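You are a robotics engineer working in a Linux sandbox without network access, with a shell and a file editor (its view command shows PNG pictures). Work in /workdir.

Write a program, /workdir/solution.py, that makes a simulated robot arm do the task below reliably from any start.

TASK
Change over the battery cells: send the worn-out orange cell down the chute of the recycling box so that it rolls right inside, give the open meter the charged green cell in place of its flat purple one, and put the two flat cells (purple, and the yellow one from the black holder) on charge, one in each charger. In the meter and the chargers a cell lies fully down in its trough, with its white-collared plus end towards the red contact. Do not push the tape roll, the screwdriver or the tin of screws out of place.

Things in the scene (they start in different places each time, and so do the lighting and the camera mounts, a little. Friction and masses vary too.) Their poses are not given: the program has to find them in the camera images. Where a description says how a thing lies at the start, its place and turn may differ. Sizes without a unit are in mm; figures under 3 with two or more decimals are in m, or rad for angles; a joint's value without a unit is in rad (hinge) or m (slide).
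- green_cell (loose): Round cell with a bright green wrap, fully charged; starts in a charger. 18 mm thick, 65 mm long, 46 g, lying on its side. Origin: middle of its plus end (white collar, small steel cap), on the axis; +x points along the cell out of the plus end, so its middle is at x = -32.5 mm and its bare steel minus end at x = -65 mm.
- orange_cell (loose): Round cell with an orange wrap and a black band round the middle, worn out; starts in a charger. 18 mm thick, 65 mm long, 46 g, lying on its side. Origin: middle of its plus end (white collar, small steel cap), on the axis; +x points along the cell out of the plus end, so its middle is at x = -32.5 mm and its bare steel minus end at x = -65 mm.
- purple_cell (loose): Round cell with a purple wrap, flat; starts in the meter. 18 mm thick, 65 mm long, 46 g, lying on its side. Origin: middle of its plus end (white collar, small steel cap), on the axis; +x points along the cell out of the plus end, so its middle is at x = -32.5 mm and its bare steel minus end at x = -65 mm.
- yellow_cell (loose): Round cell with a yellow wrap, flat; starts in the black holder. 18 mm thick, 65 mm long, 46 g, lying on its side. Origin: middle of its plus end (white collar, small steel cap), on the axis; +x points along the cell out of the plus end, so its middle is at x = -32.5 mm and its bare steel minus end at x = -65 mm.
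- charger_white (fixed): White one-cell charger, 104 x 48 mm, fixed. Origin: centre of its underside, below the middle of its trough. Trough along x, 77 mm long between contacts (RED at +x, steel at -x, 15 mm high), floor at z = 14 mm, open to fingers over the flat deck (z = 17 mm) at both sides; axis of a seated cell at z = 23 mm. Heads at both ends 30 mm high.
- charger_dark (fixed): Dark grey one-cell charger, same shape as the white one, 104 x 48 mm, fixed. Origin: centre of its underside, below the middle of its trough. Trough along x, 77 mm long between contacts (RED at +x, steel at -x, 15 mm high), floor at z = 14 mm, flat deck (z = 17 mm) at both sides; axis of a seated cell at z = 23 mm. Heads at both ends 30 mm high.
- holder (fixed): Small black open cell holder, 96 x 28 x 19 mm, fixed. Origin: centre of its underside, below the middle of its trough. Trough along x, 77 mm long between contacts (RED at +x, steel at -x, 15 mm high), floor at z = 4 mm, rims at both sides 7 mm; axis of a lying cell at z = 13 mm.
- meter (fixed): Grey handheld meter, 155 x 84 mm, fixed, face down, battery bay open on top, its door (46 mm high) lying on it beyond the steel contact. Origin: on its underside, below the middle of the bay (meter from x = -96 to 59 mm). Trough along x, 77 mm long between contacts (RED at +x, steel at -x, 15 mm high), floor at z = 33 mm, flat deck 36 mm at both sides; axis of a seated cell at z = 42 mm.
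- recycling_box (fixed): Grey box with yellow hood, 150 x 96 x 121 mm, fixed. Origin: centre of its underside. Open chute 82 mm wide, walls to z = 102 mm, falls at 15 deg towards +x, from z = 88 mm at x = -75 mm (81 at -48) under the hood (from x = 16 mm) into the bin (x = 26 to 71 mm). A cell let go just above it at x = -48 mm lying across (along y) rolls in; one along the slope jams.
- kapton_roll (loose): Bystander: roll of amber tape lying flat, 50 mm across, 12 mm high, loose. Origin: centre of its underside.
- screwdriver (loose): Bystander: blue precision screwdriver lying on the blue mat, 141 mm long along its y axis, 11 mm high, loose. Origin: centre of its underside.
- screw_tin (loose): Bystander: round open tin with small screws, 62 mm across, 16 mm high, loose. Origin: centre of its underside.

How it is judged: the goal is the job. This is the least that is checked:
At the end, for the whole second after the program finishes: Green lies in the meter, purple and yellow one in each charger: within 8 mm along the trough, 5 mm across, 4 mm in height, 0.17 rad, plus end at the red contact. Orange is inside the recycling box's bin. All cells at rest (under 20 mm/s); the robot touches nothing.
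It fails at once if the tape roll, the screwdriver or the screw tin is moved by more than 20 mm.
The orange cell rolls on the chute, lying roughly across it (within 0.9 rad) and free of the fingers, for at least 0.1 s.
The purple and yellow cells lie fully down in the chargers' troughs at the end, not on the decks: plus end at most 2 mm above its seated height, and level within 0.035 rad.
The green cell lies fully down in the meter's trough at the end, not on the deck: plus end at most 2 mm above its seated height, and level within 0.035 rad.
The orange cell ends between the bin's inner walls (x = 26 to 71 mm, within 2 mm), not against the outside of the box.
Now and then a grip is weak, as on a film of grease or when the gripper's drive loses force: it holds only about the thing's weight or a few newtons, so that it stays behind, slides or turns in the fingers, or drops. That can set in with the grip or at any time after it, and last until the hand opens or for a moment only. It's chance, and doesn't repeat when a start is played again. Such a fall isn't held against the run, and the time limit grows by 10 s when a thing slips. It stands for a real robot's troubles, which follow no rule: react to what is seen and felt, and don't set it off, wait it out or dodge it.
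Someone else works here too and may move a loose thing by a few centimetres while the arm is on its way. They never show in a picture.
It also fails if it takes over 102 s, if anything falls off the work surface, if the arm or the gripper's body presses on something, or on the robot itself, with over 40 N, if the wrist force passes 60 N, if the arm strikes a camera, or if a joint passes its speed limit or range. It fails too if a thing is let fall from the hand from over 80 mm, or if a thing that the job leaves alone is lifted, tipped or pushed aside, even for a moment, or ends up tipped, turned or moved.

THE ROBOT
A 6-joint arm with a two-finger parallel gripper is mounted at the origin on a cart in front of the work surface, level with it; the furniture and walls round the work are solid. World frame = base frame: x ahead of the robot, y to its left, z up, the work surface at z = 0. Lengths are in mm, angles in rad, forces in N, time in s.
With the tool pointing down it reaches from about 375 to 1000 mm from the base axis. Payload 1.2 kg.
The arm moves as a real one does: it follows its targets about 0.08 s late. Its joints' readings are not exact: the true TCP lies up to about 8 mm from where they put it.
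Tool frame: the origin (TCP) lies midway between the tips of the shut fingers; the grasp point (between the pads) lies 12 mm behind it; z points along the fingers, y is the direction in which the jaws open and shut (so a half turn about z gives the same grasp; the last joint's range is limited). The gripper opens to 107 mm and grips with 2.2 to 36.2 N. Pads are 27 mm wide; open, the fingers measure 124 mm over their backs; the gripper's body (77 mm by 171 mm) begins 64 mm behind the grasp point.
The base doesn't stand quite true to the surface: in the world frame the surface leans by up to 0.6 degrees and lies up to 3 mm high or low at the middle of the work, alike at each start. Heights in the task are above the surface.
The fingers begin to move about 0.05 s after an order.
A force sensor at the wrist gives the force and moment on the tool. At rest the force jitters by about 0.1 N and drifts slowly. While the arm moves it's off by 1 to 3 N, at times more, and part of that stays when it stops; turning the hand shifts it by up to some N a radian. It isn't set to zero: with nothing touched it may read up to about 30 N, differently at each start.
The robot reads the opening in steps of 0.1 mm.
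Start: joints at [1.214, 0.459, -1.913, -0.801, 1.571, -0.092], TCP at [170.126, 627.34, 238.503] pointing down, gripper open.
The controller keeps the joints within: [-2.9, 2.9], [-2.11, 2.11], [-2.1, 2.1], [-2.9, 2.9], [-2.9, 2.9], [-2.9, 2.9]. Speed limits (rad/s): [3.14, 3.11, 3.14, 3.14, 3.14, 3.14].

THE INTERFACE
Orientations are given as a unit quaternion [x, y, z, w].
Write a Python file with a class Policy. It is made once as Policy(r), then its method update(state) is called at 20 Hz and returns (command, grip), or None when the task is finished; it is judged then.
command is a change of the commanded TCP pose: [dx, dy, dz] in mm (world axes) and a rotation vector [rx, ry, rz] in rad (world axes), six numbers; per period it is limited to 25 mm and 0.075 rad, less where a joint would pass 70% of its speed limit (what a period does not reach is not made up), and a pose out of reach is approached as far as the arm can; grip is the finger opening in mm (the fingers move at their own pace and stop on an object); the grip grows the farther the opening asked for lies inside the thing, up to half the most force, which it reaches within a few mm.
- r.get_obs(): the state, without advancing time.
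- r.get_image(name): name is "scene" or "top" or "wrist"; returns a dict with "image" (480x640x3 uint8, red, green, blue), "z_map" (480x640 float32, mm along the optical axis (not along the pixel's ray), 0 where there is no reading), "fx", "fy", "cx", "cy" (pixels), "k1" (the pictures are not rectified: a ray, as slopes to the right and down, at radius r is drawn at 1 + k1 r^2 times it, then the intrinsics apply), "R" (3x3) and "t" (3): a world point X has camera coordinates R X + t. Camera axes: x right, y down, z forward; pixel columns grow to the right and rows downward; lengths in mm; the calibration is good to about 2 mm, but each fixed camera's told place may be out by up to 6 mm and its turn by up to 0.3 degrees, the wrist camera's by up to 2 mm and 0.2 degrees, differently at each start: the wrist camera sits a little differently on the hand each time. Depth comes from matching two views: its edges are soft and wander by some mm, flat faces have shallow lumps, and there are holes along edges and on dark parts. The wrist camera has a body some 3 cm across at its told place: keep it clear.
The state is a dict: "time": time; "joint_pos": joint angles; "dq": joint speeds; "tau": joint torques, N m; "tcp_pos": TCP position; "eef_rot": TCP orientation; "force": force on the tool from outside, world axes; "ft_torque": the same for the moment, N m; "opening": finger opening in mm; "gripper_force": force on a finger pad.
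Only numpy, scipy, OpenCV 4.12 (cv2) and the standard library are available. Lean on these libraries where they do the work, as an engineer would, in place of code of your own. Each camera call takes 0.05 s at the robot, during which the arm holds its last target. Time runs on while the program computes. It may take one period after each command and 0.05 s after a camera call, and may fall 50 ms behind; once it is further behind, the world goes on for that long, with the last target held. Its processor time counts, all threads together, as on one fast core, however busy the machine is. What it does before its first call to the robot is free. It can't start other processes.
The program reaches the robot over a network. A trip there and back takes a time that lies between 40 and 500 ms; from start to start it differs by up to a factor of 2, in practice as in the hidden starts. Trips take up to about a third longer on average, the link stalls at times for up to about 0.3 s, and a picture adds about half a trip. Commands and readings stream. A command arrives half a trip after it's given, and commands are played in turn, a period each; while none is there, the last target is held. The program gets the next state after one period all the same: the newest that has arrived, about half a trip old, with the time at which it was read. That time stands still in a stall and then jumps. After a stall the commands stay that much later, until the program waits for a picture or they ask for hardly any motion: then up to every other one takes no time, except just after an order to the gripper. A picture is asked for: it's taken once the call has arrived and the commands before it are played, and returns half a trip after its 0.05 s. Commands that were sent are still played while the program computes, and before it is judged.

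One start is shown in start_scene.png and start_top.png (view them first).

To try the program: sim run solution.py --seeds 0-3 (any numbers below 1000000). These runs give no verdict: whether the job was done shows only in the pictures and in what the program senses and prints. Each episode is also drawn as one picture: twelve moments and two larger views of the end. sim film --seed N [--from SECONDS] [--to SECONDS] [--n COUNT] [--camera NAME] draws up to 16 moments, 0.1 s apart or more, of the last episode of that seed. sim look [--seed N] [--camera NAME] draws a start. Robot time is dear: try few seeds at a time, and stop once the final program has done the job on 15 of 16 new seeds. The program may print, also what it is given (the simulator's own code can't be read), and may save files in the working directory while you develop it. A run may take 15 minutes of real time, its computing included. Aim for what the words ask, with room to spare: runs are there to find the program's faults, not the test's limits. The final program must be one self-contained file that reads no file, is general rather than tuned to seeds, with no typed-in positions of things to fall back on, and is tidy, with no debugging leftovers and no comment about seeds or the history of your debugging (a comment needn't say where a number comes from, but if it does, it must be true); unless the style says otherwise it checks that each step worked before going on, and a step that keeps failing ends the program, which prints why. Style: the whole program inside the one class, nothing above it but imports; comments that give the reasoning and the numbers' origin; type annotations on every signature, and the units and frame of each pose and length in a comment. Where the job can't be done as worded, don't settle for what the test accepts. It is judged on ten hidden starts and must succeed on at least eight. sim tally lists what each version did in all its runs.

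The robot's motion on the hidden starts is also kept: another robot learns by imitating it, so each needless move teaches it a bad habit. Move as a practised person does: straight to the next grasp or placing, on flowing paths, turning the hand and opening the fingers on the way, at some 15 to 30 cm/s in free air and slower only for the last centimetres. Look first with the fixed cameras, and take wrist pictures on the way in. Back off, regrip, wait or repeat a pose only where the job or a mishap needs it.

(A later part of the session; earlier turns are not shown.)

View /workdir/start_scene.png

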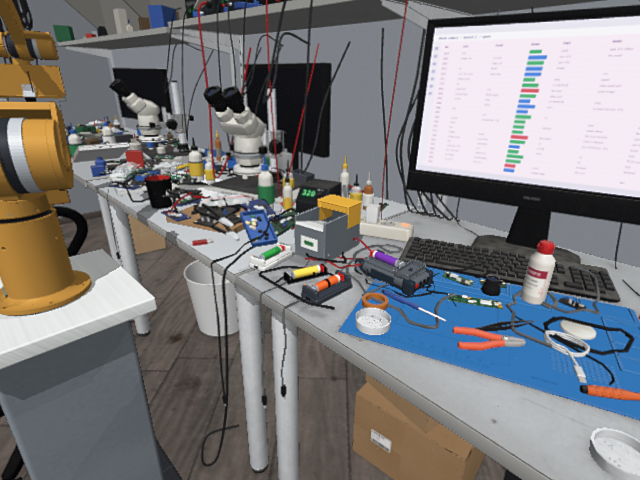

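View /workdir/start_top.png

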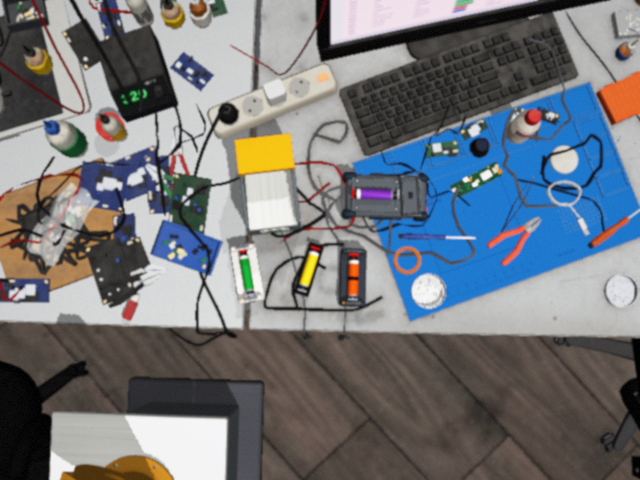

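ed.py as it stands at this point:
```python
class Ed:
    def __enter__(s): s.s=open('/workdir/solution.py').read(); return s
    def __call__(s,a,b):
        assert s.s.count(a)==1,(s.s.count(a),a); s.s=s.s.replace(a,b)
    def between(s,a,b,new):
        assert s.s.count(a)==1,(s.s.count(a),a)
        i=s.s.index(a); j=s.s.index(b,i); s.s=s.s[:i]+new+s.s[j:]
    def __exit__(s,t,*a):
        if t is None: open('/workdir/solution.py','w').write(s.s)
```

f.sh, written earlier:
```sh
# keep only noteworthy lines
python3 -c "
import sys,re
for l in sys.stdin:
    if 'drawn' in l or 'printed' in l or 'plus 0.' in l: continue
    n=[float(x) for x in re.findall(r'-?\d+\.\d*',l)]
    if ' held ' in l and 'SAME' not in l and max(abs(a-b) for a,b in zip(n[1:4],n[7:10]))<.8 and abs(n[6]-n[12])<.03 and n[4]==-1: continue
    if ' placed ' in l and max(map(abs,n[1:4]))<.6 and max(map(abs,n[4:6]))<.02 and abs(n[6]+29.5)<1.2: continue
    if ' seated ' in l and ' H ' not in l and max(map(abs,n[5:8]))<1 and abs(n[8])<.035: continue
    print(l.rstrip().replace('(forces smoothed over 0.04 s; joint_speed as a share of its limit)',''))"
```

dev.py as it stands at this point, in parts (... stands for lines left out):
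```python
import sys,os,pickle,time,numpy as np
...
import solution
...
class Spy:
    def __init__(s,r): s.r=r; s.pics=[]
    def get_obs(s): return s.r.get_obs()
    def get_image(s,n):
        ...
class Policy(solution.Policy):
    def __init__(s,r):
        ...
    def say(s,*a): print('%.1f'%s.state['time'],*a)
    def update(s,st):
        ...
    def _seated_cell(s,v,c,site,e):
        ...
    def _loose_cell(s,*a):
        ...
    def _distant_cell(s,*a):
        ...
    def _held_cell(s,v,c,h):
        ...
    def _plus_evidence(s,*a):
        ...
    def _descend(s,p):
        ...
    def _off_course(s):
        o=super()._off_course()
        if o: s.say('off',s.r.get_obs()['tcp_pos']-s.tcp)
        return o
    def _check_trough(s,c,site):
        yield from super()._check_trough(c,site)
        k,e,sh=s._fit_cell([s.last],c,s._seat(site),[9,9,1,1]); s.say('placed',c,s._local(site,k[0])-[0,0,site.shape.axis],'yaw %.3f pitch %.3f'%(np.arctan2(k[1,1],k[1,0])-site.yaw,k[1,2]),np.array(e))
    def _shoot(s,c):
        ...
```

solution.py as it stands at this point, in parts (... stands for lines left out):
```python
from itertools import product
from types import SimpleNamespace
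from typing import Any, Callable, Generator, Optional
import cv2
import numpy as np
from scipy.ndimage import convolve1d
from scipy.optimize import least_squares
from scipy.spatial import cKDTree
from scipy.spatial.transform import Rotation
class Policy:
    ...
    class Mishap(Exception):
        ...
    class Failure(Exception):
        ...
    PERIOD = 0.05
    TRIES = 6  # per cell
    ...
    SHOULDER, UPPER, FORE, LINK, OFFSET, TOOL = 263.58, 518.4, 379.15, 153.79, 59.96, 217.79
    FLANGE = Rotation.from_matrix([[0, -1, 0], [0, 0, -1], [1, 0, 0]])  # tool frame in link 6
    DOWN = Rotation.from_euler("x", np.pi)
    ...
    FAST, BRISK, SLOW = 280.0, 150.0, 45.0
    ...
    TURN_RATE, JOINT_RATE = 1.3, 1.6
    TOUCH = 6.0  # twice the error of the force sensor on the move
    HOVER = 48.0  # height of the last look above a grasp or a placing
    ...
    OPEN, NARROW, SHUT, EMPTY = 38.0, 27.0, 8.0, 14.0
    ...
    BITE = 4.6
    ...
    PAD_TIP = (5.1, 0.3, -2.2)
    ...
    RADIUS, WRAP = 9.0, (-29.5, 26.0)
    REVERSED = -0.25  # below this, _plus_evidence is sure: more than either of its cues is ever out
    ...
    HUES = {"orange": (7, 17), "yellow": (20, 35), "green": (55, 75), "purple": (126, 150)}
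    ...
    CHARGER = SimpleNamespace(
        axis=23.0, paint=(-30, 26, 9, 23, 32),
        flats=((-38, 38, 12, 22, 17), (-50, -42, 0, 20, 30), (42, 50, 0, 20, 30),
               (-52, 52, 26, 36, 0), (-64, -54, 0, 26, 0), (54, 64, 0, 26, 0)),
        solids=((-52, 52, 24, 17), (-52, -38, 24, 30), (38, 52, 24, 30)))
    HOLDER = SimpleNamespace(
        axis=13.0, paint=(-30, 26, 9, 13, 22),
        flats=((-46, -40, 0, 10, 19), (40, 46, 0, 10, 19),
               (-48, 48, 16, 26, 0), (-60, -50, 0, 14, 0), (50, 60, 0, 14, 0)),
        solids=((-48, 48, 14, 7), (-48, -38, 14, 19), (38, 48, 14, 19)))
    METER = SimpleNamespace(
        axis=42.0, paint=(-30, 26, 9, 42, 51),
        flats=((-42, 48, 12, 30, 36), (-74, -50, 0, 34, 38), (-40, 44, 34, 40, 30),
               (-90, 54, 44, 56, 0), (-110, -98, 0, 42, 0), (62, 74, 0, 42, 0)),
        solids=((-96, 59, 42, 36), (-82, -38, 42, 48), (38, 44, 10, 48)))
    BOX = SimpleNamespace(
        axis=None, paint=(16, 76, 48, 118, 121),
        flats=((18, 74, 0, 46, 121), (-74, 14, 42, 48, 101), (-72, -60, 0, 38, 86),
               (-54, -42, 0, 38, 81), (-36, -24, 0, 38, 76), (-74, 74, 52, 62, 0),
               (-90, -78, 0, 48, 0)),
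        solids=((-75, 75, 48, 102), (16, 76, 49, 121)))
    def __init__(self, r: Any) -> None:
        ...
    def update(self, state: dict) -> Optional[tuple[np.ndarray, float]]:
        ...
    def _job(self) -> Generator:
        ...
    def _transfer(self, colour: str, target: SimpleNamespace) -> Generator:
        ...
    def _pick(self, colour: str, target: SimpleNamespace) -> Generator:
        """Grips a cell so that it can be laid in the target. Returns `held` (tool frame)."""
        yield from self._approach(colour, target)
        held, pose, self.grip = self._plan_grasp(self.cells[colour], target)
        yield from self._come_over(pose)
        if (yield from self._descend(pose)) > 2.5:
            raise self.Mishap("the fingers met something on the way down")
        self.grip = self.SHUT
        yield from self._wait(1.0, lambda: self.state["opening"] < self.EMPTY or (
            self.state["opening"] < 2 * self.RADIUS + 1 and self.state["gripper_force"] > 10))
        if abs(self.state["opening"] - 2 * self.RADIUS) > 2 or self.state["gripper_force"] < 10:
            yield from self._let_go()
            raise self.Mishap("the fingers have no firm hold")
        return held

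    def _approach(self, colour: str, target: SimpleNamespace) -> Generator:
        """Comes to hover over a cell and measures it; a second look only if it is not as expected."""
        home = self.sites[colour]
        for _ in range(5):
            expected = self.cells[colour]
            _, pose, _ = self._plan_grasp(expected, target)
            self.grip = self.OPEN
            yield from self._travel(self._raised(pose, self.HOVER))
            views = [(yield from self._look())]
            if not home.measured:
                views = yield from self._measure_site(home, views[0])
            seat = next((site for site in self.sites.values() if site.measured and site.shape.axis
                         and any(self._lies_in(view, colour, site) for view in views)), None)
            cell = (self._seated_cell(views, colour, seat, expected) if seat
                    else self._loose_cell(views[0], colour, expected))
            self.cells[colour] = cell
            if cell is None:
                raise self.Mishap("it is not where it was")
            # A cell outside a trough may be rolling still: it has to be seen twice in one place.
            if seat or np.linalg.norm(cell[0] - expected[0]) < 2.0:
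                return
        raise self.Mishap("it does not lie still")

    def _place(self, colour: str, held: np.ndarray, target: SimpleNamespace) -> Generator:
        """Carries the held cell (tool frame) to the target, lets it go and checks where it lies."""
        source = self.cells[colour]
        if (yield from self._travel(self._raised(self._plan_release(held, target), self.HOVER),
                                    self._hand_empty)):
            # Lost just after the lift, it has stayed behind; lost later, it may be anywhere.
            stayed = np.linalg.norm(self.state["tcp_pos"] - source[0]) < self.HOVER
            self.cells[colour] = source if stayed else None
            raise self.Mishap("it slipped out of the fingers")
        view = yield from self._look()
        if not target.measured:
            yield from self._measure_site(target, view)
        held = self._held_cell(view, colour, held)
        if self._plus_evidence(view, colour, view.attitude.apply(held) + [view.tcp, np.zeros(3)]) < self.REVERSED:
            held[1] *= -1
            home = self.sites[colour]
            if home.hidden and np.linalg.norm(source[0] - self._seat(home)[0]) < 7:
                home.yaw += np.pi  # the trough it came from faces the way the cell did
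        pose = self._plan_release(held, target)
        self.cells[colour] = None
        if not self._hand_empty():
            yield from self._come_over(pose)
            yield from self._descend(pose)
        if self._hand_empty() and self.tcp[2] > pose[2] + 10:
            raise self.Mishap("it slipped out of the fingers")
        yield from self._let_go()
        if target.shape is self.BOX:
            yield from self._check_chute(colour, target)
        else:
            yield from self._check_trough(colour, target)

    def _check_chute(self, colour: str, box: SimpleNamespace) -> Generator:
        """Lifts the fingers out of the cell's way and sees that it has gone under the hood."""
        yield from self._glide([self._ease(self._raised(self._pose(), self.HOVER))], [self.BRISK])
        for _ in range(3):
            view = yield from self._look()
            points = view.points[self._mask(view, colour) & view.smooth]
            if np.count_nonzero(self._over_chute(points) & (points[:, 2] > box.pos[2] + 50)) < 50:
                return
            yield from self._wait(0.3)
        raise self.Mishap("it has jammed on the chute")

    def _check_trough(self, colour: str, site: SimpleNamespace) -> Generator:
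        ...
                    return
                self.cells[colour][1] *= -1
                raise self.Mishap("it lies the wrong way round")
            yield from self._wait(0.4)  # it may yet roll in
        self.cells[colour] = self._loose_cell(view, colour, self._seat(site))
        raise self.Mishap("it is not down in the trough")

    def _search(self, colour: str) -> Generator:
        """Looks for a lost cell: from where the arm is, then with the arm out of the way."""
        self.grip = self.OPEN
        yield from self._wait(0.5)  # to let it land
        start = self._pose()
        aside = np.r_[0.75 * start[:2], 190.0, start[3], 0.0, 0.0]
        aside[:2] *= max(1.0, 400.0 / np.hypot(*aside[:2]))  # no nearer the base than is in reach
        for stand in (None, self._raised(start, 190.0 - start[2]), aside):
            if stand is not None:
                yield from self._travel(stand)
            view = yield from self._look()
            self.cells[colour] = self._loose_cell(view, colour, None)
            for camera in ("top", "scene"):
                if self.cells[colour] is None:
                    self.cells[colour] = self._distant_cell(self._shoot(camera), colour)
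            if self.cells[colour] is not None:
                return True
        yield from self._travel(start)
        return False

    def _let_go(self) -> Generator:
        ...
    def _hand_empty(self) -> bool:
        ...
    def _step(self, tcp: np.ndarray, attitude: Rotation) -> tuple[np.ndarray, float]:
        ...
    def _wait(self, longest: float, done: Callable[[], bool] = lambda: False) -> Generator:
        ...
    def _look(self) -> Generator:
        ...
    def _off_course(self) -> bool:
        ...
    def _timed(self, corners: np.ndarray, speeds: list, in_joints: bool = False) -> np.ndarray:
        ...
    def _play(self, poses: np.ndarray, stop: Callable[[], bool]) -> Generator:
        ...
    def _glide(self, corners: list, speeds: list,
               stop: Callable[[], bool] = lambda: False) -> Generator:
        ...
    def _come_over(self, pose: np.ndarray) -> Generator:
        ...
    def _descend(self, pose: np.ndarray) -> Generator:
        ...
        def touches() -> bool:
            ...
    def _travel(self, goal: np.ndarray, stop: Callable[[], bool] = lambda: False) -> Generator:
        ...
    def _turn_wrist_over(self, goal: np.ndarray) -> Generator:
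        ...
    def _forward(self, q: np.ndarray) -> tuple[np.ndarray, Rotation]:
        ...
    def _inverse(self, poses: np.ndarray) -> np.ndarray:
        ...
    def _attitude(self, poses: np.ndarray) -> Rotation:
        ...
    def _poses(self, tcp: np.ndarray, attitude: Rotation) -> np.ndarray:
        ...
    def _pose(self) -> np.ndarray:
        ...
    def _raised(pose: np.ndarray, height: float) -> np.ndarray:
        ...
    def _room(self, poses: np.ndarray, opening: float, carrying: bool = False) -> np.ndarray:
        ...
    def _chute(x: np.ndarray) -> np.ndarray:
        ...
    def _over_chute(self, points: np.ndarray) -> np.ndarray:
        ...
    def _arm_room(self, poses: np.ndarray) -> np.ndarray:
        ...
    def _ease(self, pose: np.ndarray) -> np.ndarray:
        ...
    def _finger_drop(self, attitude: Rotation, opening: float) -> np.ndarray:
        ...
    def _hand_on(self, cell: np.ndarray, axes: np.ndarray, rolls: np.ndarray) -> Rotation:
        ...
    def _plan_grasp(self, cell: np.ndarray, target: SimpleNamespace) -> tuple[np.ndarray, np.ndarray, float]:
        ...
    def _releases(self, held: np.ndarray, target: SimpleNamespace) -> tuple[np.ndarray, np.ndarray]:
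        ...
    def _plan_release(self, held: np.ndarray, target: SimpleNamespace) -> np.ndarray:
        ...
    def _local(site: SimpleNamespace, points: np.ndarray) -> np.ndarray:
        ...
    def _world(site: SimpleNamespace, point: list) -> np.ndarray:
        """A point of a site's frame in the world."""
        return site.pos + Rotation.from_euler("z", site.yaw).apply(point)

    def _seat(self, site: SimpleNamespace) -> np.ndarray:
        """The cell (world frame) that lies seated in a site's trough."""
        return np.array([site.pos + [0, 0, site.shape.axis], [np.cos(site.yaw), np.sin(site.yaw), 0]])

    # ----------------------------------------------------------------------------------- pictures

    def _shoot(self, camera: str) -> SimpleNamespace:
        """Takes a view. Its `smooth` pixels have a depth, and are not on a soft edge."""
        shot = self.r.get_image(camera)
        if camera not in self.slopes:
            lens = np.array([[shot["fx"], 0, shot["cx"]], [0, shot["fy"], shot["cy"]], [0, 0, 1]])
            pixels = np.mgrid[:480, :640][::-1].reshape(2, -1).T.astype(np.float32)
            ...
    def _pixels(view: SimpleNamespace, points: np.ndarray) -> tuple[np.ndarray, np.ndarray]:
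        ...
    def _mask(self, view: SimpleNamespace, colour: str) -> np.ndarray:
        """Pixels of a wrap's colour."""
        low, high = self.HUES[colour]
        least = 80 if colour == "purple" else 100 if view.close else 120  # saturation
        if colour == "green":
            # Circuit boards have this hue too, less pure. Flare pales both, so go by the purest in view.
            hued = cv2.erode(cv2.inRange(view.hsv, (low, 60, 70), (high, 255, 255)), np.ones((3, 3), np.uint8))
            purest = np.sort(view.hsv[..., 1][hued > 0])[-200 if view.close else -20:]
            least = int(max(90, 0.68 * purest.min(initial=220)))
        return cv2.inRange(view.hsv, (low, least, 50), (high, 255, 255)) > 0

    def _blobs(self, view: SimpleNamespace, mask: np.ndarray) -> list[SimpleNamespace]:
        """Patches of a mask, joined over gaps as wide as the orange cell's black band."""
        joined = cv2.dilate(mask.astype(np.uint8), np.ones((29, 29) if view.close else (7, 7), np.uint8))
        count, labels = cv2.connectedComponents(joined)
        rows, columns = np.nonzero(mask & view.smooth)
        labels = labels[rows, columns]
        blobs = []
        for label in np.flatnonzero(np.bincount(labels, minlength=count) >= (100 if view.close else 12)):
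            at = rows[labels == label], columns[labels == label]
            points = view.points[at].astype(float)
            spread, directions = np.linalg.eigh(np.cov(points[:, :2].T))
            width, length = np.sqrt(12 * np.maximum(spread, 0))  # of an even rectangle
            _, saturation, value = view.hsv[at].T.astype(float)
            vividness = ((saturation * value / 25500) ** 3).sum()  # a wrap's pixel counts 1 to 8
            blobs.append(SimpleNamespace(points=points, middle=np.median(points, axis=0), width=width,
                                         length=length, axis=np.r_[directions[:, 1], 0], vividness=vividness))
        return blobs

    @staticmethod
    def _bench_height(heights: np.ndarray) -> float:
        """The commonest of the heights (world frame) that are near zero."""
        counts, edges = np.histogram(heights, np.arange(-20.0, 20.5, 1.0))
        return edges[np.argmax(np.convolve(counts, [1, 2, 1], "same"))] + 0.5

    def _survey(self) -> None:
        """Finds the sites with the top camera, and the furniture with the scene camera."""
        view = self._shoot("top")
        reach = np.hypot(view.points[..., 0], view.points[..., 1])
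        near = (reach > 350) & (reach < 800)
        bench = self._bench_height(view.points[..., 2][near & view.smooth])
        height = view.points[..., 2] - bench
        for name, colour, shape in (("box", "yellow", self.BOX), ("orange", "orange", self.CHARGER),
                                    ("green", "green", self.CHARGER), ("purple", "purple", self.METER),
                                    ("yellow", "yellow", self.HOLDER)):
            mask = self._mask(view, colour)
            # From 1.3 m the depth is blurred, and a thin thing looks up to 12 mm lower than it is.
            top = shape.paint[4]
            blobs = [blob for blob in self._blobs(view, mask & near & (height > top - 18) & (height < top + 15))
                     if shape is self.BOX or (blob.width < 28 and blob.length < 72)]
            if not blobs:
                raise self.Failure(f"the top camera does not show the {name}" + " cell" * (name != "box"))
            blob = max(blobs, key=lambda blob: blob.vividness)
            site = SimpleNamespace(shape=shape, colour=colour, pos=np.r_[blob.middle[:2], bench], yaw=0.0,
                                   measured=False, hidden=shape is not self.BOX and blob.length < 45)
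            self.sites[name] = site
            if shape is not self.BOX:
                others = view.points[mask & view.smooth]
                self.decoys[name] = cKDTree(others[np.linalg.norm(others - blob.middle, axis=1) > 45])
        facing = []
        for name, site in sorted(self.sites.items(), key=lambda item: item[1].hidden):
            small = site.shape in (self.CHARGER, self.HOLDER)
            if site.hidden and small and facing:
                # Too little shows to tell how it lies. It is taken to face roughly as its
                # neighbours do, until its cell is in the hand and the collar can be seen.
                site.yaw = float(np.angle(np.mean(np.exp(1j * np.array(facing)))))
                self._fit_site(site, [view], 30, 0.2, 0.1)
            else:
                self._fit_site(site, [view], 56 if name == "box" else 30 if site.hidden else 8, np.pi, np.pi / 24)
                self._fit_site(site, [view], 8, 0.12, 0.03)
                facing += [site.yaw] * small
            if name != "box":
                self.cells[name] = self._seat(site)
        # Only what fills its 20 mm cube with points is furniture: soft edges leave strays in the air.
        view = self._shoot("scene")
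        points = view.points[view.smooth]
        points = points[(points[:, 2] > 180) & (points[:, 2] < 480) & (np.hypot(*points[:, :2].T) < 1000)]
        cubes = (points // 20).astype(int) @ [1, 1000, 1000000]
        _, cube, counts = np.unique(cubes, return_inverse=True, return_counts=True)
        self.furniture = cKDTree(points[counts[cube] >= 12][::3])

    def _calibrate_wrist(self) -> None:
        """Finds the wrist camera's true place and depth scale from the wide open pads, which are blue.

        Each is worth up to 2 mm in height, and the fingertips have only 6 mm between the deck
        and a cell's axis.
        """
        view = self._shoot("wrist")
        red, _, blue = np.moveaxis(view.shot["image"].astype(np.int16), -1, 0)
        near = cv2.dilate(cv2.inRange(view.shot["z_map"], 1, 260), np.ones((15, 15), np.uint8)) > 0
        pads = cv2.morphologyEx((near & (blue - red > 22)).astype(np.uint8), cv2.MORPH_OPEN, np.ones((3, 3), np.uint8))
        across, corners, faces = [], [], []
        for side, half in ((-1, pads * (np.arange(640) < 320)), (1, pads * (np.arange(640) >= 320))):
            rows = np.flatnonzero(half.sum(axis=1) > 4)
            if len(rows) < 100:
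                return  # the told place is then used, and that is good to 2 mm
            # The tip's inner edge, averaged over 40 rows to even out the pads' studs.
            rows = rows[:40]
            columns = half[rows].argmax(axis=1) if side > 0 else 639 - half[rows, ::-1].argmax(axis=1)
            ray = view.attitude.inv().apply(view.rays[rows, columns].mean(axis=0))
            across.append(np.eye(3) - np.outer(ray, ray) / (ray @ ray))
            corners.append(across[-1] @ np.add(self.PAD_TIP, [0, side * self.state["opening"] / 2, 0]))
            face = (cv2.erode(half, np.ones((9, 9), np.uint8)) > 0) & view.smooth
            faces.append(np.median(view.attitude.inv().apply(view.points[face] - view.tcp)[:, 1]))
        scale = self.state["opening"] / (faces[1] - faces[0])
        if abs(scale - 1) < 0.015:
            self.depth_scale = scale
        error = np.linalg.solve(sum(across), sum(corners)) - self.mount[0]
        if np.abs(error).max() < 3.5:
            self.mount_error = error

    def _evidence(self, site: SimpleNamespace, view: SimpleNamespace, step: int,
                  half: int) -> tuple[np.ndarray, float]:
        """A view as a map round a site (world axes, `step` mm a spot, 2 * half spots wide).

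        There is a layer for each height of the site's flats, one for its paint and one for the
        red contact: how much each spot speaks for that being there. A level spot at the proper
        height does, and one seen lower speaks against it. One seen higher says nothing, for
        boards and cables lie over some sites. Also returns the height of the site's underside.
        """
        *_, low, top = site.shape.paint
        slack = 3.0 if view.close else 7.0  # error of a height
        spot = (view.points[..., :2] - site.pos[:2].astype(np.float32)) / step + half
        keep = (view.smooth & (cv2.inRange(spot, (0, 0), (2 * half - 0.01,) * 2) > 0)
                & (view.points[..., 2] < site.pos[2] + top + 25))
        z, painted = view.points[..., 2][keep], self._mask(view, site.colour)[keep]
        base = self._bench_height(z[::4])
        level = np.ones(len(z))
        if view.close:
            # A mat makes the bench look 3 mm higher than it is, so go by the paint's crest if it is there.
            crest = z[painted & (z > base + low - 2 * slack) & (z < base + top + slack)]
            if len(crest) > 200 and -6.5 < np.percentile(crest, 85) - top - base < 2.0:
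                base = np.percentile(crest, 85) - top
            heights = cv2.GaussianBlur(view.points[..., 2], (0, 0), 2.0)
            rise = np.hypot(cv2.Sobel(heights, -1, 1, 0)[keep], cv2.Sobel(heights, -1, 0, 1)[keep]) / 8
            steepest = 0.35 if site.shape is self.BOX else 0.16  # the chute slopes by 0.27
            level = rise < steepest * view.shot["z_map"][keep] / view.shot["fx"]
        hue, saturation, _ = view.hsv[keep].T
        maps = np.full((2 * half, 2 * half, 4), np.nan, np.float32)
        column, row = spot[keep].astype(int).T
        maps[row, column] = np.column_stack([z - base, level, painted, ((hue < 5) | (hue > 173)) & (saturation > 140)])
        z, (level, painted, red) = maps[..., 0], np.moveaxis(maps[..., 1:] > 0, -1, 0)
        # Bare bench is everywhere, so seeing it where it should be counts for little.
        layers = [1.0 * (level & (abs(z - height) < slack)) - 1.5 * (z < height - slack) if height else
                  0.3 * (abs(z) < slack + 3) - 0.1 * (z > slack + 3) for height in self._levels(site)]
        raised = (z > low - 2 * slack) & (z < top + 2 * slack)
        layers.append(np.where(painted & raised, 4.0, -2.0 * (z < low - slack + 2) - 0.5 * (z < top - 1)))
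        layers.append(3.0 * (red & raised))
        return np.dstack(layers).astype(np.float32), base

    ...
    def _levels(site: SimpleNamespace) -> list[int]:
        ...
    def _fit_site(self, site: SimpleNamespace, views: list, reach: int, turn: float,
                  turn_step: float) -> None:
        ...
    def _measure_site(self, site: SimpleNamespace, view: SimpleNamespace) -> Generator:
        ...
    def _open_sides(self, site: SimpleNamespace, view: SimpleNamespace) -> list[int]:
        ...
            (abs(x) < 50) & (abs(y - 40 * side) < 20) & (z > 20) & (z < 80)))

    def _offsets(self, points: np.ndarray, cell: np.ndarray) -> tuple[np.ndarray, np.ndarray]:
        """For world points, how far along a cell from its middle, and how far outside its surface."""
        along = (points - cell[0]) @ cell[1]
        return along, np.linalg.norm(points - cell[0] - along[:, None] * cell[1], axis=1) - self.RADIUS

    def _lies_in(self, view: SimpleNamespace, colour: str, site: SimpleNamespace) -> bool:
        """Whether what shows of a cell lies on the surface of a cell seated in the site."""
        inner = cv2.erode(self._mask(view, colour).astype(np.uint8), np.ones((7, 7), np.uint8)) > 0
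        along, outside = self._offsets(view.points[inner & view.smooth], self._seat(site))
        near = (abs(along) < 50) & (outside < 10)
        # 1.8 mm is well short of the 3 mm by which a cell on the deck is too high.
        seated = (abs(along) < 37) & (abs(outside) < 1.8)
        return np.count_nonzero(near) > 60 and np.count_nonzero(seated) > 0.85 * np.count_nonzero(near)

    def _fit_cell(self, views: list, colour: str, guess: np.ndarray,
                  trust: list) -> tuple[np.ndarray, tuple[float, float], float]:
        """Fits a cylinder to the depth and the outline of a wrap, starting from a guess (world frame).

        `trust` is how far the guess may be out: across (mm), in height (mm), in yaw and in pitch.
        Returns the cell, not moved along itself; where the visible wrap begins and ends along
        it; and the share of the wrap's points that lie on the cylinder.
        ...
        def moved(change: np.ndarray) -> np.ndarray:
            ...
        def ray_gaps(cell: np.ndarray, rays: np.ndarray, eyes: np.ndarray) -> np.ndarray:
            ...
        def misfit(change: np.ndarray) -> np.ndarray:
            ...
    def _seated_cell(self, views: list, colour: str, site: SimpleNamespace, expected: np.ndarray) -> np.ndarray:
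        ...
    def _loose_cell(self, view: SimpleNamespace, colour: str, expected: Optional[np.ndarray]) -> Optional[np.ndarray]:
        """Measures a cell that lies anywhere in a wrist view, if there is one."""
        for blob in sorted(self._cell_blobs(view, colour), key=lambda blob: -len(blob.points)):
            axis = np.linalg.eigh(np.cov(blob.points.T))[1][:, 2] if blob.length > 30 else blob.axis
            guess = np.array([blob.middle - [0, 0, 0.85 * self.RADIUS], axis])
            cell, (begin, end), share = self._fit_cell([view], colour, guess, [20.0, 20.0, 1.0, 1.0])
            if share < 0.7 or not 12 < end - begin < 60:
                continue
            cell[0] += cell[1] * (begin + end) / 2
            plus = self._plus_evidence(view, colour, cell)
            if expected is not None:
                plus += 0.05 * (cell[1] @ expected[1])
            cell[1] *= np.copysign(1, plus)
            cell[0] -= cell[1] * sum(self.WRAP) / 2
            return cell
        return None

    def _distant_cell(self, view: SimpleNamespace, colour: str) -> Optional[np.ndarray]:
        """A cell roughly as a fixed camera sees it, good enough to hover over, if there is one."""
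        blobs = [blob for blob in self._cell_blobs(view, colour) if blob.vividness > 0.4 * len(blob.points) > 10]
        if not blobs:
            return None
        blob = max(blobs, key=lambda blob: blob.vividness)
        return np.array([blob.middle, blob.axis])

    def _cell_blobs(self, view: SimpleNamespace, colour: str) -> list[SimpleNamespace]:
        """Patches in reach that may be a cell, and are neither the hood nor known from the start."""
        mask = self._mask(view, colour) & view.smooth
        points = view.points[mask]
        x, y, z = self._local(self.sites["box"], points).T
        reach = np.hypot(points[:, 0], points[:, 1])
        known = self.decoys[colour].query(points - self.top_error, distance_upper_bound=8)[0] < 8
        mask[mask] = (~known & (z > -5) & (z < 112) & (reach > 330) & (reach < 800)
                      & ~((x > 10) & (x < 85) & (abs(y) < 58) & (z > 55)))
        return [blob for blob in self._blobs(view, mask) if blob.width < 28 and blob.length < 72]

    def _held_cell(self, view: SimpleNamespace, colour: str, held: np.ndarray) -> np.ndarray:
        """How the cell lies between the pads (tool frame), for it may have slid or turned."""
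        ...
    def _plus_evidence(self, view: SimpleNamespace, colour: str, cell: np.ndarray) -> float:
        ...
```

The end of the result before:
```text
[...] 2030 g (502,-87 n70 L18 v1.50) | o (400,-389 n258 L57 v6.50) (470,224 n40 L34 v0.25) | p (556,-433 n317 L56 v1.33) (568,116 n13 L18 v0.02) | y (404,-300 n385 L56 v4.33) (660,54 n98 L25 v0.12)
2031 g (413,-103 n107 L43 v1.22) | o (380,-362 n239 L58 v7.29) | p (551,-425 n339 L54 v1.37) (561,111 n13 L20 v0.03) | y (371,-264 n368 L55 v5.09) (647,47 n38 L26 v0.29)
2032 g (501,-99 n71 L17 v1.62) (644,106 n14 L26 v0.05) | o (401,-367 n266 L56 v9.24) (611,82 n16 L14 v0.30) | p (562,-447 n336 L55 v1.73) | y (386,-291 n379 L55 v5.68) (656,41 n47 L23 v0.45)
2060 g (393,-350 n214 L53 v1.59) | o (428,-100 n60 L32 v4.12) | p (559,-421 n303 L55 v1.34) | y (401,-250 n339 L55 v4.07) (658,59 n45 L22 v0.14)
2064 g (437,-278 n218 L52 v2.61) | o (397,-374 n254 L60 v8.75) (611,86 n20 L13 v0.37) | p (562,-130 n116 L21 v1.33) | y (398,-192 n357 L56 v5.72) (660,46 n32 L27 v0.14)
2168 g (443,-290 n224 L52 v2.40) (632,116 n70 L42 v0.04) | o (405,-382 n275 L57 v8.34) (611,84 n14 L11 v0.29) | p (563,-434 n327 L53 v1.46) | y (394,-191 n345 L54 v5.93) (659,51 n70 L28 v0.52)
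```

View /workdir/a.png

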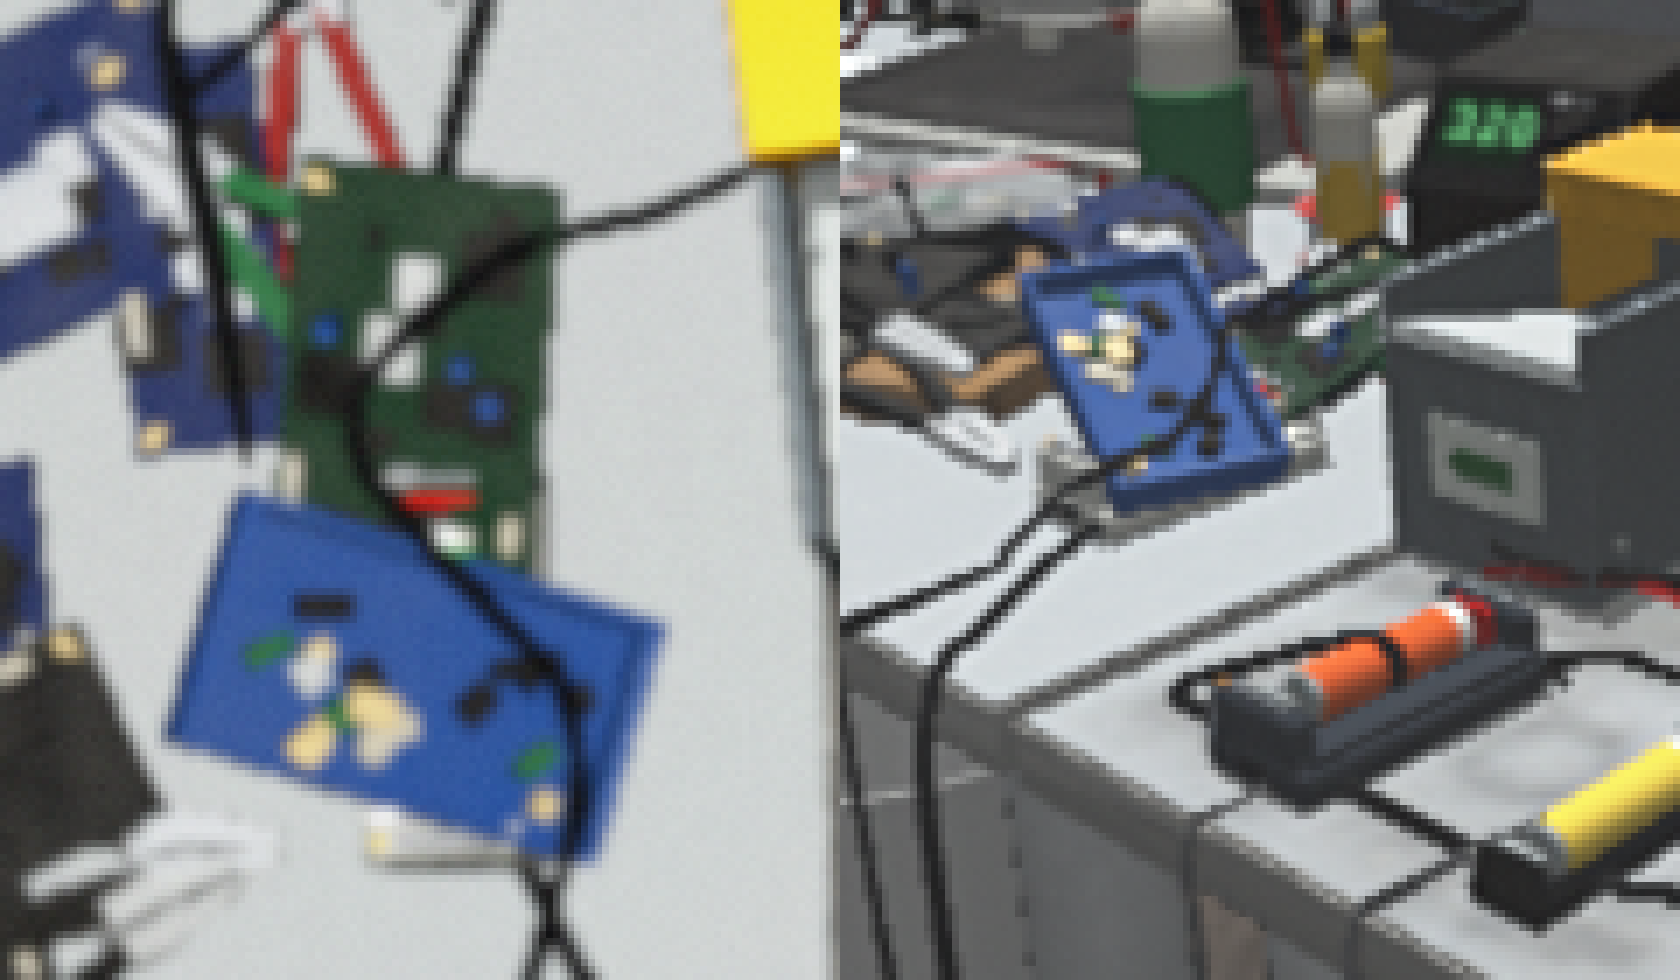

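```bash
cd /workdir; python3 - <<'E'
from ed import Ed
with Ed() as rep:
    rep.between("    def _survey(self)","        # Only what fills its",'''    def _survey(self) -> None:
        """Finds the sites with the top camera, and the furniture with the scene camera."""
        view = self._shoot("top")
        reach = np.hypot(view.points[..., 0], view.points[..., 1])
        near = (reach > 350) & (reach < 800)
        bench = self._bench_height(view.points[..., 2][near & view.smooth])
        height = view.points[..., 2] - bench
        shapes = {"box": self.BOX, "orange": self.CHARGER, "green": self.CHARGER, "purple": self.METER,
                  "yellow": self.HOLDER}
        for name, shape in shapes.items():
            colour = "yellow" if name == "box" else name
            mask = self._mask(view, colour)
            # From 1.3 m the depth is blurred, and a thin thing looks up to 12 mm lower than it is.
            top = shape.paint[4]
            blobs = [blob for blob in self._blobs(view, mask & near & (height > top - 18) & (height < top + 15))
                     if blob.middle[2] - bench > top - 14 and blob.vividness > 0.5
                     and (name == "box" or (blob.width < 28 and blob.length < 72))]
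            blob = max(blobs, key=lambda blob: blob.vividness ** 2 * len(blob.points), default=None)
            if blob is None and name == "box":
                raise self.Failure("the top camera does not show the recycling box")
            self.sites[name] = SimpleNamespace(
                shape=shape, colour=colour, pos=blob and np.r_[blob.middle[:2], bench], yaw=0.0,
                measured=False, hidden=name != "box" and (blob is None or blob.length < 45))
            others = view.points[mask & view.smooth]
            self.decoys[name] = cKDTree(others[np.linalg.norm(others - (blob.middle if blob else 0), axis=1) > 45])
        facing = []
        for name, site in sorted(self.sites.items(), key=lambda item: (item[1].pos is None, item[1].hidden)):
            small = site.shape in (self.CHARGER, self.HOLDER)
            if site.hidden and small and facing:
                # Too little shows to tell how it lies. It is taken to face roughly as its
                # neighbours do, until its cell is in the hand and the collar can be seen.
                site.yaw = float(np.angle(np.mean(np.exp(1j * np.array(facing)))))
                if site.pos is None:
                    site.pos = self._by_red_contact(view, site, near & (abs(height - site.shape.axis - 4) < 10), bench)
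                self._fit_site(site, [view], 30, 0.2, 0.1)
            elif site.pos is None:
                raise self.Failure(f"the top camera does not show the {name} cell")
            else:
                self._fit_site(site, [view], 56 if name == "box" else 30 if site.hidden else 8, np.pi, np.pi / 24)
                self._fit_site(site, [view], 8, 0.12, 0.03)
                facing += [site.yaw] * small
            if name != "box":
                self.cells[name] = self._seat(site)
''')
    rep("    def _calibrate_wrist(",'''    def _by_red_contact(self, view: SimpleNamespace, site: SimpleNamespace, where: np.ndarray,
                        bench: float) -> np.ndarray:
        """The origin (world frame) of a site whose cell is covered, from the red contact left over."""
        taken = [other.pos for other in self.sites.values() if other.pos is not None]
        blobs = [blob for blob in self._blobs(view, self._mask(view, "red") & where)
                 if blob.length < 26 and np.linalg.norm(blob.middle - taken, axis=1).min() > 70]
        if not blobs:
            raise self.Failure(f"the top camera shows neither the {site.colour} cell nor its red contact")
        contact = max(blobs, key=lambda blob: blob.vividness).middle
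        return np.array([contact[0] - 40 * np.cos(site.yaw), contact[1] - 40 * np.sin(site.yaw), bench])

    def _calibrate_wrist(''')
    rep('''        """Pixels of a wrap's colour."""
''','''        """Pixels of a wrap's colour, or of the contacts' red."""
        if colour == "red":
            return ((view.hsv[..., 0] < 5) | (view.hsv[..., 0] > 173)) & (view.hsv[..., 1] > 140)
''')
    rep("        hue, saturation, _ = view.hsv[keep].T\n","")
    rep("((hue < 5) | (hue > 173)) & (saturation > 140)])",'self._mask(view, "red")[keep]])')
    rep("vividness = ((saturation * value / 25500) ** 3).sum()  # a wrap's pixel counts 1 to 8","vividness = np.mean((saturation * value / 25500) ** 3)  # a lit wrap 1 to 9, other greens under 0.3")
    rep("""if blob.vividness > 0.4 * len(blob.points) > 10]""","""if blob.vividness > 0.5 and len(blob.points) > 25]""")
    rep("""        blob = max(blobs, key=lambda blob: blob.vividness)
        return np.array([blob.middle, blob.axis])""","""        blob = max(blobs, key=lambda blob: blob.vividness * len(blob.points))
        return np.array([blob.middle, blob.axis])""")
    rep("""(reach > 330) & (reach < 800)
""","""(reach > 330) & (reach < 800)
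                      & (np.linalg.norm(points - self.tcp, axis=1) < 450)
""") if 0 else None
    rep("if blob.width < 28 and blob.length < 72]\n\n    def _held","if blob.width < 28 and blob.length < 72\n                and blob.vividness > 0.3]\n\n    def _held")
    rep("if share < 0.7 or not 12 < end - begin < 60:","if share < 0.8 or not 22 < end - begin < 60 or abs(cell[1, 2]) > 0.7:")
    rep.between("    def _lies_in(","    def _fit_cell(",'''    def _lies_in(self, view: SimpleNamespace, colour: str, site: SimpleNamespace) -> Optional[bool]:
        """Whether what shows of a cell is on the surface of one seated in the site; None if nothing does."""
        inner = cv2.erode(self._mask(view, colour).astype(np.uint8), np.ones((7, 7), np.uint8)) > 0
        along, outside = self._offsets(view.points[inner & view.smooth], self._seat(site))
        near = np.count_nonzero((abs(along) < 50) & (outside < 10))
        # 1.8 mm is well short of the 3 mm by which a cell on the deck is too high.
        return np.count_nonzero((abs(along) < 37) & (abs(outside) < 1.8)) > 0.85 * near if near > 150 else None

''')
    rep("""            self.cells[colour] = cell
            if cell is None:
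""","""            if cell is None and home.hidden and self._at(expected, home):
                seat, cell = home, self._seat(home)  # all covered; the fingers will tell if it is there
            self.cells[colour] = cell
            if cell is None:
""")
    rep("""            if not home.measured:
                views = yield from self._measure_site(home, views[0])
""","""            if not home.measured:
                views = yield from self._measure_site(home, views[0])
                expected = self._seat(home)
""")
    rep("if home.hidden and np.linalg.norm(source[0] - self._seat(home)[0]) < 7:","if home.hidden and self._at(source, home):")
    rep("""    # ----------------------------------------------------------------------------------- pictures
""","""    def _at(self, cell: np.ndarray, site: SimpleNamespace) -> bool:
        \"\"\"Whether a cell (world frame) is at a site's seat, give or take its play between the contacts.\"\"\"
        return np.linalg.norm(cell[0] - self._seat(site)[0]) < 7

    # ----------------------------------------------------------------------------------- pictures
""")
    rep("""            yield from self._let_go()
            raise self.Mishap("the fingers have no firm hold")""","""            if self._hand_empty():
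                self.cells[colour] = None
            yield from self._let_go()
            raise self.Mishap("the fingers have no firm hold")""")
    rep.between("        self.cells[colour] = None\n        if not self._hand_empty():","    def _check_chute(",'''        self.cells[colour] = None
        if self._hand_empty():
            raise self.Mishap("it slipped out of the fingers")
        yield from self._come_over(pose)
        height_left = yield from self._descend(pose)
        felt_seated = height_left < 1.0 and not self._hand_empty()
        yield from self._let_go()
        if target.shape is self.BOX:
            yield from self._check_chute(colour, target)
        else:
            yield from self._check_trough(colour, target, felt_seated)

''')
    rep.between("    def _check_trough(","    def _search(",'''    def _check_trough(self, colour: str, site: SimpleNamespace, felt_seated: bool) -> Generator:
        """Sees between the open fingers that the cell is down in the trough, the right way round.

        Where the trough is all covered, it has to do that the cell went down to it unhindered.
        """
        for _ in range(2):
            view = yield from self._look()
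            seen_seated = self._lies_in(view, colour, site)
            if seen_seated or (seen_seated is None and site.hidden and felt_seated):
                self.cells[colour] = self._seat(site)
                if self._plus_evidence(view, colour, self.cells[colour]) > self.REVERSED:
                    return
                self.cells[colour][1] *= -1
                raise self.Mishap("it lies the wrong way round")
            yield from self._wait(0.4)  # it may yet roll in
        self.cells[colour] = self._loose_cell(view, colour, self._seat(site))
        raise self.Mishap("it is not down in the trough")

''')
E
sed -i 's/def _check_trough(s,c,site):/def _check_trough(s,c,site,f):/; s/super()._check_trough(c,site)/super()._check_trough(c,site,f)/' dev.py
cat > drop.py <<'E'
import sys,numpy as np
sys.path.insert(0,'/workdir')
import dev
class Policy(dev.Policy):
    """Test only: opens the fingers for a moment during some carries."""
    armed=None; n=0; burst=0; done=()
    def _place(s,c,h,t):
        rng=np.random.default_rng(int(abs(s.cells[c][0,0])*7))
        if c not in s.done and c!='orange' and len(s.done)<2 and rng.random()<.75: s.armed=int(rng.uniform(9,32)); s.done+=(c,)
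        yield from super()._place(c,h,t)
    def update(s,st):
        c=super().update(st)
        if c is None: return c
        if s.armed is not None:
            s.armed-=1
            if s.armed<=0 and s.tcp[2]<80 and s.grip==8: s.armed=None; s.burst=3; s.say('DROP at',s.tcp)
        if s.burst: s.burst-=1; return c[0],21.
        return c
E
sim run dev.py --seeds 105 | bash f.sh;  sim run drop.py --seeds 120-125 > o2.txt; bash f.sh < o2.txt
```

```text
seed 105: ran (31.31 s, 0.28 s of it while the program computed)
  peaks : {'wrist_N': 34.85, 'joint_speed': 0.41}
    20.3 loose green None
    22.4 down [504.19 -92.82  14.9    3.4    0.     0.  ] left 10.1 dF [-0.19 -0.45  0.5 ] room [1.1] [112.07]
    22.4 s, green cell: the fingers met something on the way down; trying again.
    22.9 loose green None
    24.0 down [504.19 -92.82  14.9    3.4    0.     0.  ] left 10.2 dF [-0.25  0.22 -0.53] room [1.1] [112.07]
    24.0 s, green cell: the fingers met something on the way down; trying again.
    24.5 loose green None
    25.5 down [504.19 -92.82  14.9    3.4    0.     0.  ] left 10.2 dF [-0.73  0.24 -0.78] room [1.1] [112.07]
    25.5 s, green cell: the fingers met something on the way down; trying again.
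    26.0 loose green None
    27.0 down [504.19 -92.82  14.9    3.4    0.     0.  ] left 10.2 dF [-0.3   0.23 -0.01] room [1.1] [112.07]
    27.0 s, green cell: the fingers met something on the way down; trying again.
    27.5 loose green None
    28.4 down [504.19 -92.82  14.9    3.4    0.     0.  ] left 10.1 dF [ 0.44  0.32 -0.06] room [1.1] [112.07]
    28.4 s, green cell: the fingers met something on the way down; trying again.
    28.9 loose green None
    30.0 down [504.19 -92.82  14.9    3.4    0.     0.  ] left 10.4 dF [-2.34  1.26  2.17] room [1.1] [112.07]
    30.0 s, green cell: the fingers met something on the way down; trying again.
    Stopped at 30.0 s: the green cell was not in place after 6 tries.
    pid 3006 mount [-0.55 -0.97  0.6 ] top [ -9.01 -11.44   1.9 ]
1 run
seed 120: ran (38.55 s, 1.03 s of it while the program computed)
  peaks : {'wrist_N': 2.66, 'joint_speed': 0.46}
    27.8 DROP at [ 410.7  -247.31   72.03]
    28.5 s, yellow cell: it slipped out of the fingers; trying again.
    29.0 loose yellow None
    29.0 distant None
    29.0 distant [ 400.56 -227.49   10.47   -0.93   -0.36    0.  ]
    30.7 plus -0.39
    30.7 loose yellow [ 397.44 -219.66    5.21    0.98    0.21   -0.01]
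    31.2 plus -0.38
    31.2 loose yellow [ 397.04 -219.54    5.46    0.98    0.21   -0.01]
    32.4 down [ 396.99 -219.31    3.08    3.35    0.1     0.03] left 0.0 dF [ 0.09 -0.85 -0.98] room [0.76] [84.71]
    All four cells are in place after 37.2 s.
    pid 3028 mount [-0.31  1.73 -0.39] top [-3.11  5.83 -1.36]
seed 121: ran (40.66 s, 1.02 s of it while the program computed)
  peaks : {'wrist_N': 27.21, 'joint_speed': 0.51}
    16.5 DROP at [ 444.97 -174.49   79.63]
    17.1 s, purple cell: it slipped out of the fingers; trying again.
    17.6 loose purple None
    17.6 distant None
    17.6 distant None
    19.3 loose purple [425.79 -59.28   5.65   0.14  -0.99   0.02]
    21.2 loose purple [424.7  -64.47   5.24   0.12  -0.99  -0.01]
    21.6 loose purple [424.53 -63.49   5.28   0.12  -0.99  -0.01]
    24.6 held [ 0.02  0.   -4.6  -1.    0.    0.  ] -> [-5.42  0.11 -4.46 -1.   -0.   -0.  ]
    29.4 DROP at [ 414.9  -355.68   75.59]
    29.9 s, green cell: it slipped out of the fingers; trying again.
    30.4 loose green [ 410.32 -339.82    5.04   -0.94   -0.35    0.01]
    31.4 plus -0.39
    31.4 loose green [ 413.88 -338.82    5.09    0.94    0.34   -0.01]
    31.9 plus -0.39
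    31.9 loose green [ 413.87 -338.83    5.13    0.94    0.35   -0.01]
    32.9 down [ 404.48 -342.29    1.66    3.49    0.03   -0.08] left 8.9 dF [-0.76  1.    0.38] room [-2.25] [117.92]
    32.9 s, green cell: the fingers met something on the way down; trying again.
    33.4 plus -0.40
    33.4 loose green [ 413.91 -338.8     5.13    0.94    0.35   -0.01]
    34.5 down [ 404.52 -342.25    1.76    3.49    0.03   -0.09] left 8.8 dF [-0.63  4.65 -4.98] room [-2.27] [117.5]
    34.5 s, green cell: the fingers met something on the way down; trying again.
    35.0 plus -0.42
    35.0 loose green [ 413.84 -338.84    5.11    0.94    0.34   -0.01]
    36.1 down [ 404.46 -342.28    1.72    3.49    0.03   -0.09] left 9.0 dF [-0.37  4.48 -3.75] room [-2.24] [117.54]
    36.1 s, green cell: the fingers met something on the way down; trying again.
    36.6 plus -0.41
    36.6 loose green [ 413.88 -338.83    5.07    0.94    0.34   -0.01]
    37.7 down [ 404.49 -342.28    1.67    3.49    0.03   -0.09] left 8.9 dF [-1.3   5.28 -4.62] room [-2.24] [117.6]
    37.7 s, green cell: the fingers met something on the way down; trying again.
    38.2 plus -0.39
    38.2 loose green [ 413.75 -338.87    5.07    0.94    0.35   -0.01]
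    39.3 down [ 404.37 -342.33    1.62    3.5     0.03   -0.08] left 8.9 dF [-0.87  1.42 -1.6 ] room [-2.29] [117.84]
    39.3 s, green cell: the fingers met something on the way down; trying again.
    Stopped at 39.3 s: the green cell was not in place after 6 tries.
    pid 3027 mount [-1.26 -0.44  0.67] top [-0.99  2.14  2.1 ]
seed 122: ran (43.15 s, 0.8 s of it while the program computed)
  peaks : {'wrist_N': 11.12, 'joint_speed': 0.46}
    9.9 off [0.4  0.04 2.52]
    16.0 DROP at [ 532.33 -403.23   75.3 ]
    16.5 s, purple cell: it slipped out of the fingers; trying again.
    17.0 loose purple [ 564.91 -327.68    3.7    -0.5    -0.87    0.  ]
    19.6 loose purple [ 564.01 -328.33    3.49   -0.5    -0.86    0.01]
    20.8 down [ 564.01 -328.33    0.06    1.04    0.08   -0.05] left -0.0 dF [-0.19 -0.24 -0.05] room [4.2] [61.5]
    24.8 down [ 480.9  -307.92   15.48    2.91    0.02    0.1 ] left 0.0 dF [ 0.21 -0.16  0.95] room [0.62] [79.43]
    25.1 off [-0.88 -2.77  0.51]
    25.5 off [-0.89 -2.8   0.51]
    27.1 off [1.12 2.75 0.67]
    27.6 off [1.18 2.74 0.5 ]
    29.3 s, green cell: it slipped out of the fingers; trying again.
    30.6 DROP at [ 406.52 -197.7    14.65]
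    33.2 held [ 0.   0.  -4.6 -1.   0.   0. ] -> [-1.06 -0.16 -5.37 -1.   -0.   -0.  ]
    39.6 held [ 0.   0.  -4.6 -1.   0.   0. ] -> [-0.67 -0.1  -5.53 -1.   -0.    0.  ]
    All four cells are in place after 41.8 s.
    pid 3031 mount [ 0.6   0.44 -0.92] top [ 1.78 -0.57 -6.04]
seed 123: ran (23.84 s, 0.59 s of it while the program computed)
  peaks : {'wrist_N': 39.67, 'joint_speed': 0.52}
    6.2 off [-0.36  3.37  0.93]
    6.7 off [-0.32  3.59  0.81]
    15.2 DROP at [ 523.31 -407.54   77.58]
    15.7 s, purple cell: it slipped out of the fingers; trying again.
    16.2 loose purple [ 442.39 -403.54    4.67   -0.75   -0.66    0.01]
    17.0 loose purple [ 442.77 -403.83    4.37   -0.75   -0.66    0.  ]
    17.8 down [ 442.77 -403.83    4.01    3.86   -0.21    0.24] left 20.8 dF [-1.17  2.07  7.19] room [-4.43] [82.31]
    17.8 s, purple cell: the fingers met something on the way down; trying again.
    18.2 loose purple [ 442.74 -403.88    4.38   -0.75   -0.66    0.  ]
    19.0 down [ 442.74 -403.88    4.02    3.86   -0.21    0.24] left 21.0 dF [-1.67  1.96  6.94] room [-4.41] [82.28]
    19.0 s, purple cell: the fingers met something on the way down; trying again.
    19.4 loose purple [ 442.64 -403.87    4.34   -0.75   -0.66    0.  ]
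    20.2 down [ 442.64 -403.87    3.98    3.86   -0.21    0.24] left 21.1 dF [-1.1   1.6   6.74] room [-4.51] [82.15]
    20.2 s, purple cell: the fingers met something on the way down; trying again.
    20.6 loose purple [ 442.78 -403.81    4.35   -0.75   -0.66    0.01]
    21.3 down [ 442.78 -403.81    3.99    3.86   -0.21    0.24] left 21.1 dF [-1.03  0.23  5.05] room [-4.41] [82.17]
    21.3 s, purple cell: the fingers met something on the way down; trying again.
    21.7 loose purple [ 442.64 -403.91    4.35   -0.75   -0.66    0.  ]
    22.5 down [ 442.64 -403.91    4.      3.86   -0.21    0.24] left 21.0 dF [-1.78  2.1   6.64] room [-4.5] [82.37]
    22.5 s, purple cell: the fingers met something on the way down; trying again.
    Stopped at 22.5 s: the purple cell was not in place after 6 tries.
    pid 3032 mount [0.04 0.98 0.84] top [-7.58 -7.69 -6.08]
seed 124: ran (39.1 s, 0.81 s of it while the program computed)
  peaks : {'wrist_N': 18.96, 'joint_speed': 0.47}
    15.8 DROP at [ 490.93 -341.66   72.83]
    16.3 s, purple cell: it slipped out of the fingers; trying again.
    16.8 loose purple [ 467.48 -424.72    4.79   -0.94   -0.35    0.01]
    17.8 loose purple [ 467.88 -424.59    4.48   -0.94   -0.35    0.01]
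    22.4 held [ 0.03  0.   -4.6   1.    0.    0.  ] -> [-0.41 -0.17 -4.4   1.    0.    0.  ]
    29.1 held [ 0.   0.  -4.6  1.   0.   0. ] -> [-0.27 -0.12 -4.26  1.    0.    0.01]
    29.2 DROP at [ 556.64 -440.28   77.55]
    30.1 down [ 556.75 -440.     33.02    1.56    0.01   -0.  ] left 10.3 dF [-0.94  0.95  1.01] room [1.9] [11.37]
    30.4 placed green [-0.   -0.19 -0.1 ] yaw -0.001 pitch 0.006 [-34.75  19.91]
    All four cells are in place after 37.6 s.
    pid 3061 mount [ 0.97  0.64 -0.57] top [-13.78  -0.64  -5.86]
seed 125: ran (56.33 s, 0.53 s of it while the program computed)
  peaks : {'wrist_N': 24.51, 'joint_speed': 0.48}
    15.4 DROP at [ 442.89 -375.43   76.84]
    15.9 s, purple cell: it slipped out of the fingers; trying again.
    16.4 plus -0.40
    16.4 loose purple [ 376.15 -433.46    6.62    0.11   -0.99    0.05]
    18.2 plus -0.47
    18.2 loose purple [ 376.14 -434.46    6.58    0.11   -0.99    0.06]
    19.4 down [ 376.14 -434.46    1.98    1.68   -0.06   -0.01] left 0.0 dF [0.09 0.5  0.14] room [32.54] [120.15]
    32.8 DROP at [ 404.61 -203.01   65.74]
    33.1 held [ 0.   0.  -4.6 -1.   0.   0. ] -> [ 0.   0.  -4.6 -1.   0.   0. ] SAME
    35.6 loose yellow None
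    35.6 s, yellow cell: it is not down in the trough; trying again.
    36.1 loose yellow None
    36.1 distant None
    36.1 distant [340.92 -21.27   9.91  -0.88  -0.48   0.  ]
    39.1 loose yellow [323.12 -21.57   6.22  -0.95  -0.33   0.01]
    39.9 loose yellow [321.62 -22.34   6.21  -0.94  -0.34   0.01]
    41.0 down [321.62 -22.34   2.96   0.34  -0.04   0.1 ] left 0.0 dF [0.05 0.41 0.43] room [65.92] [10.22]
    44.0 held [-0.36  0.   -3.23 -1.    0.    0.1 ] -> [ 7.1  -0.03 -3.77 -1.   -0.    0.09]
    45.2 down [ 414.18 -193.58   16.66    2.97   -0.02   -0.09] left 3.8 dF [-0.05  0.13  0.16] room [1.95] [63.08]
    45.5 plus -0.45
    45.5 s, yellow cell: it lies the wrong way round; trying again.
    48.0 s, yellow cell: it slipped out of the fingers; trying again.
    52.8 held [ 0.   0.  -4.6  1.   0.   0. ] -> [ 3.09  0.07 -4.47  1.    0.   -0.  ]
    All four cells are in place after 55.0 s.
    pid 3075 mount [-0.08  0.09  0.31] top [ -0.12  -1.02 -10.39]
6 run
```

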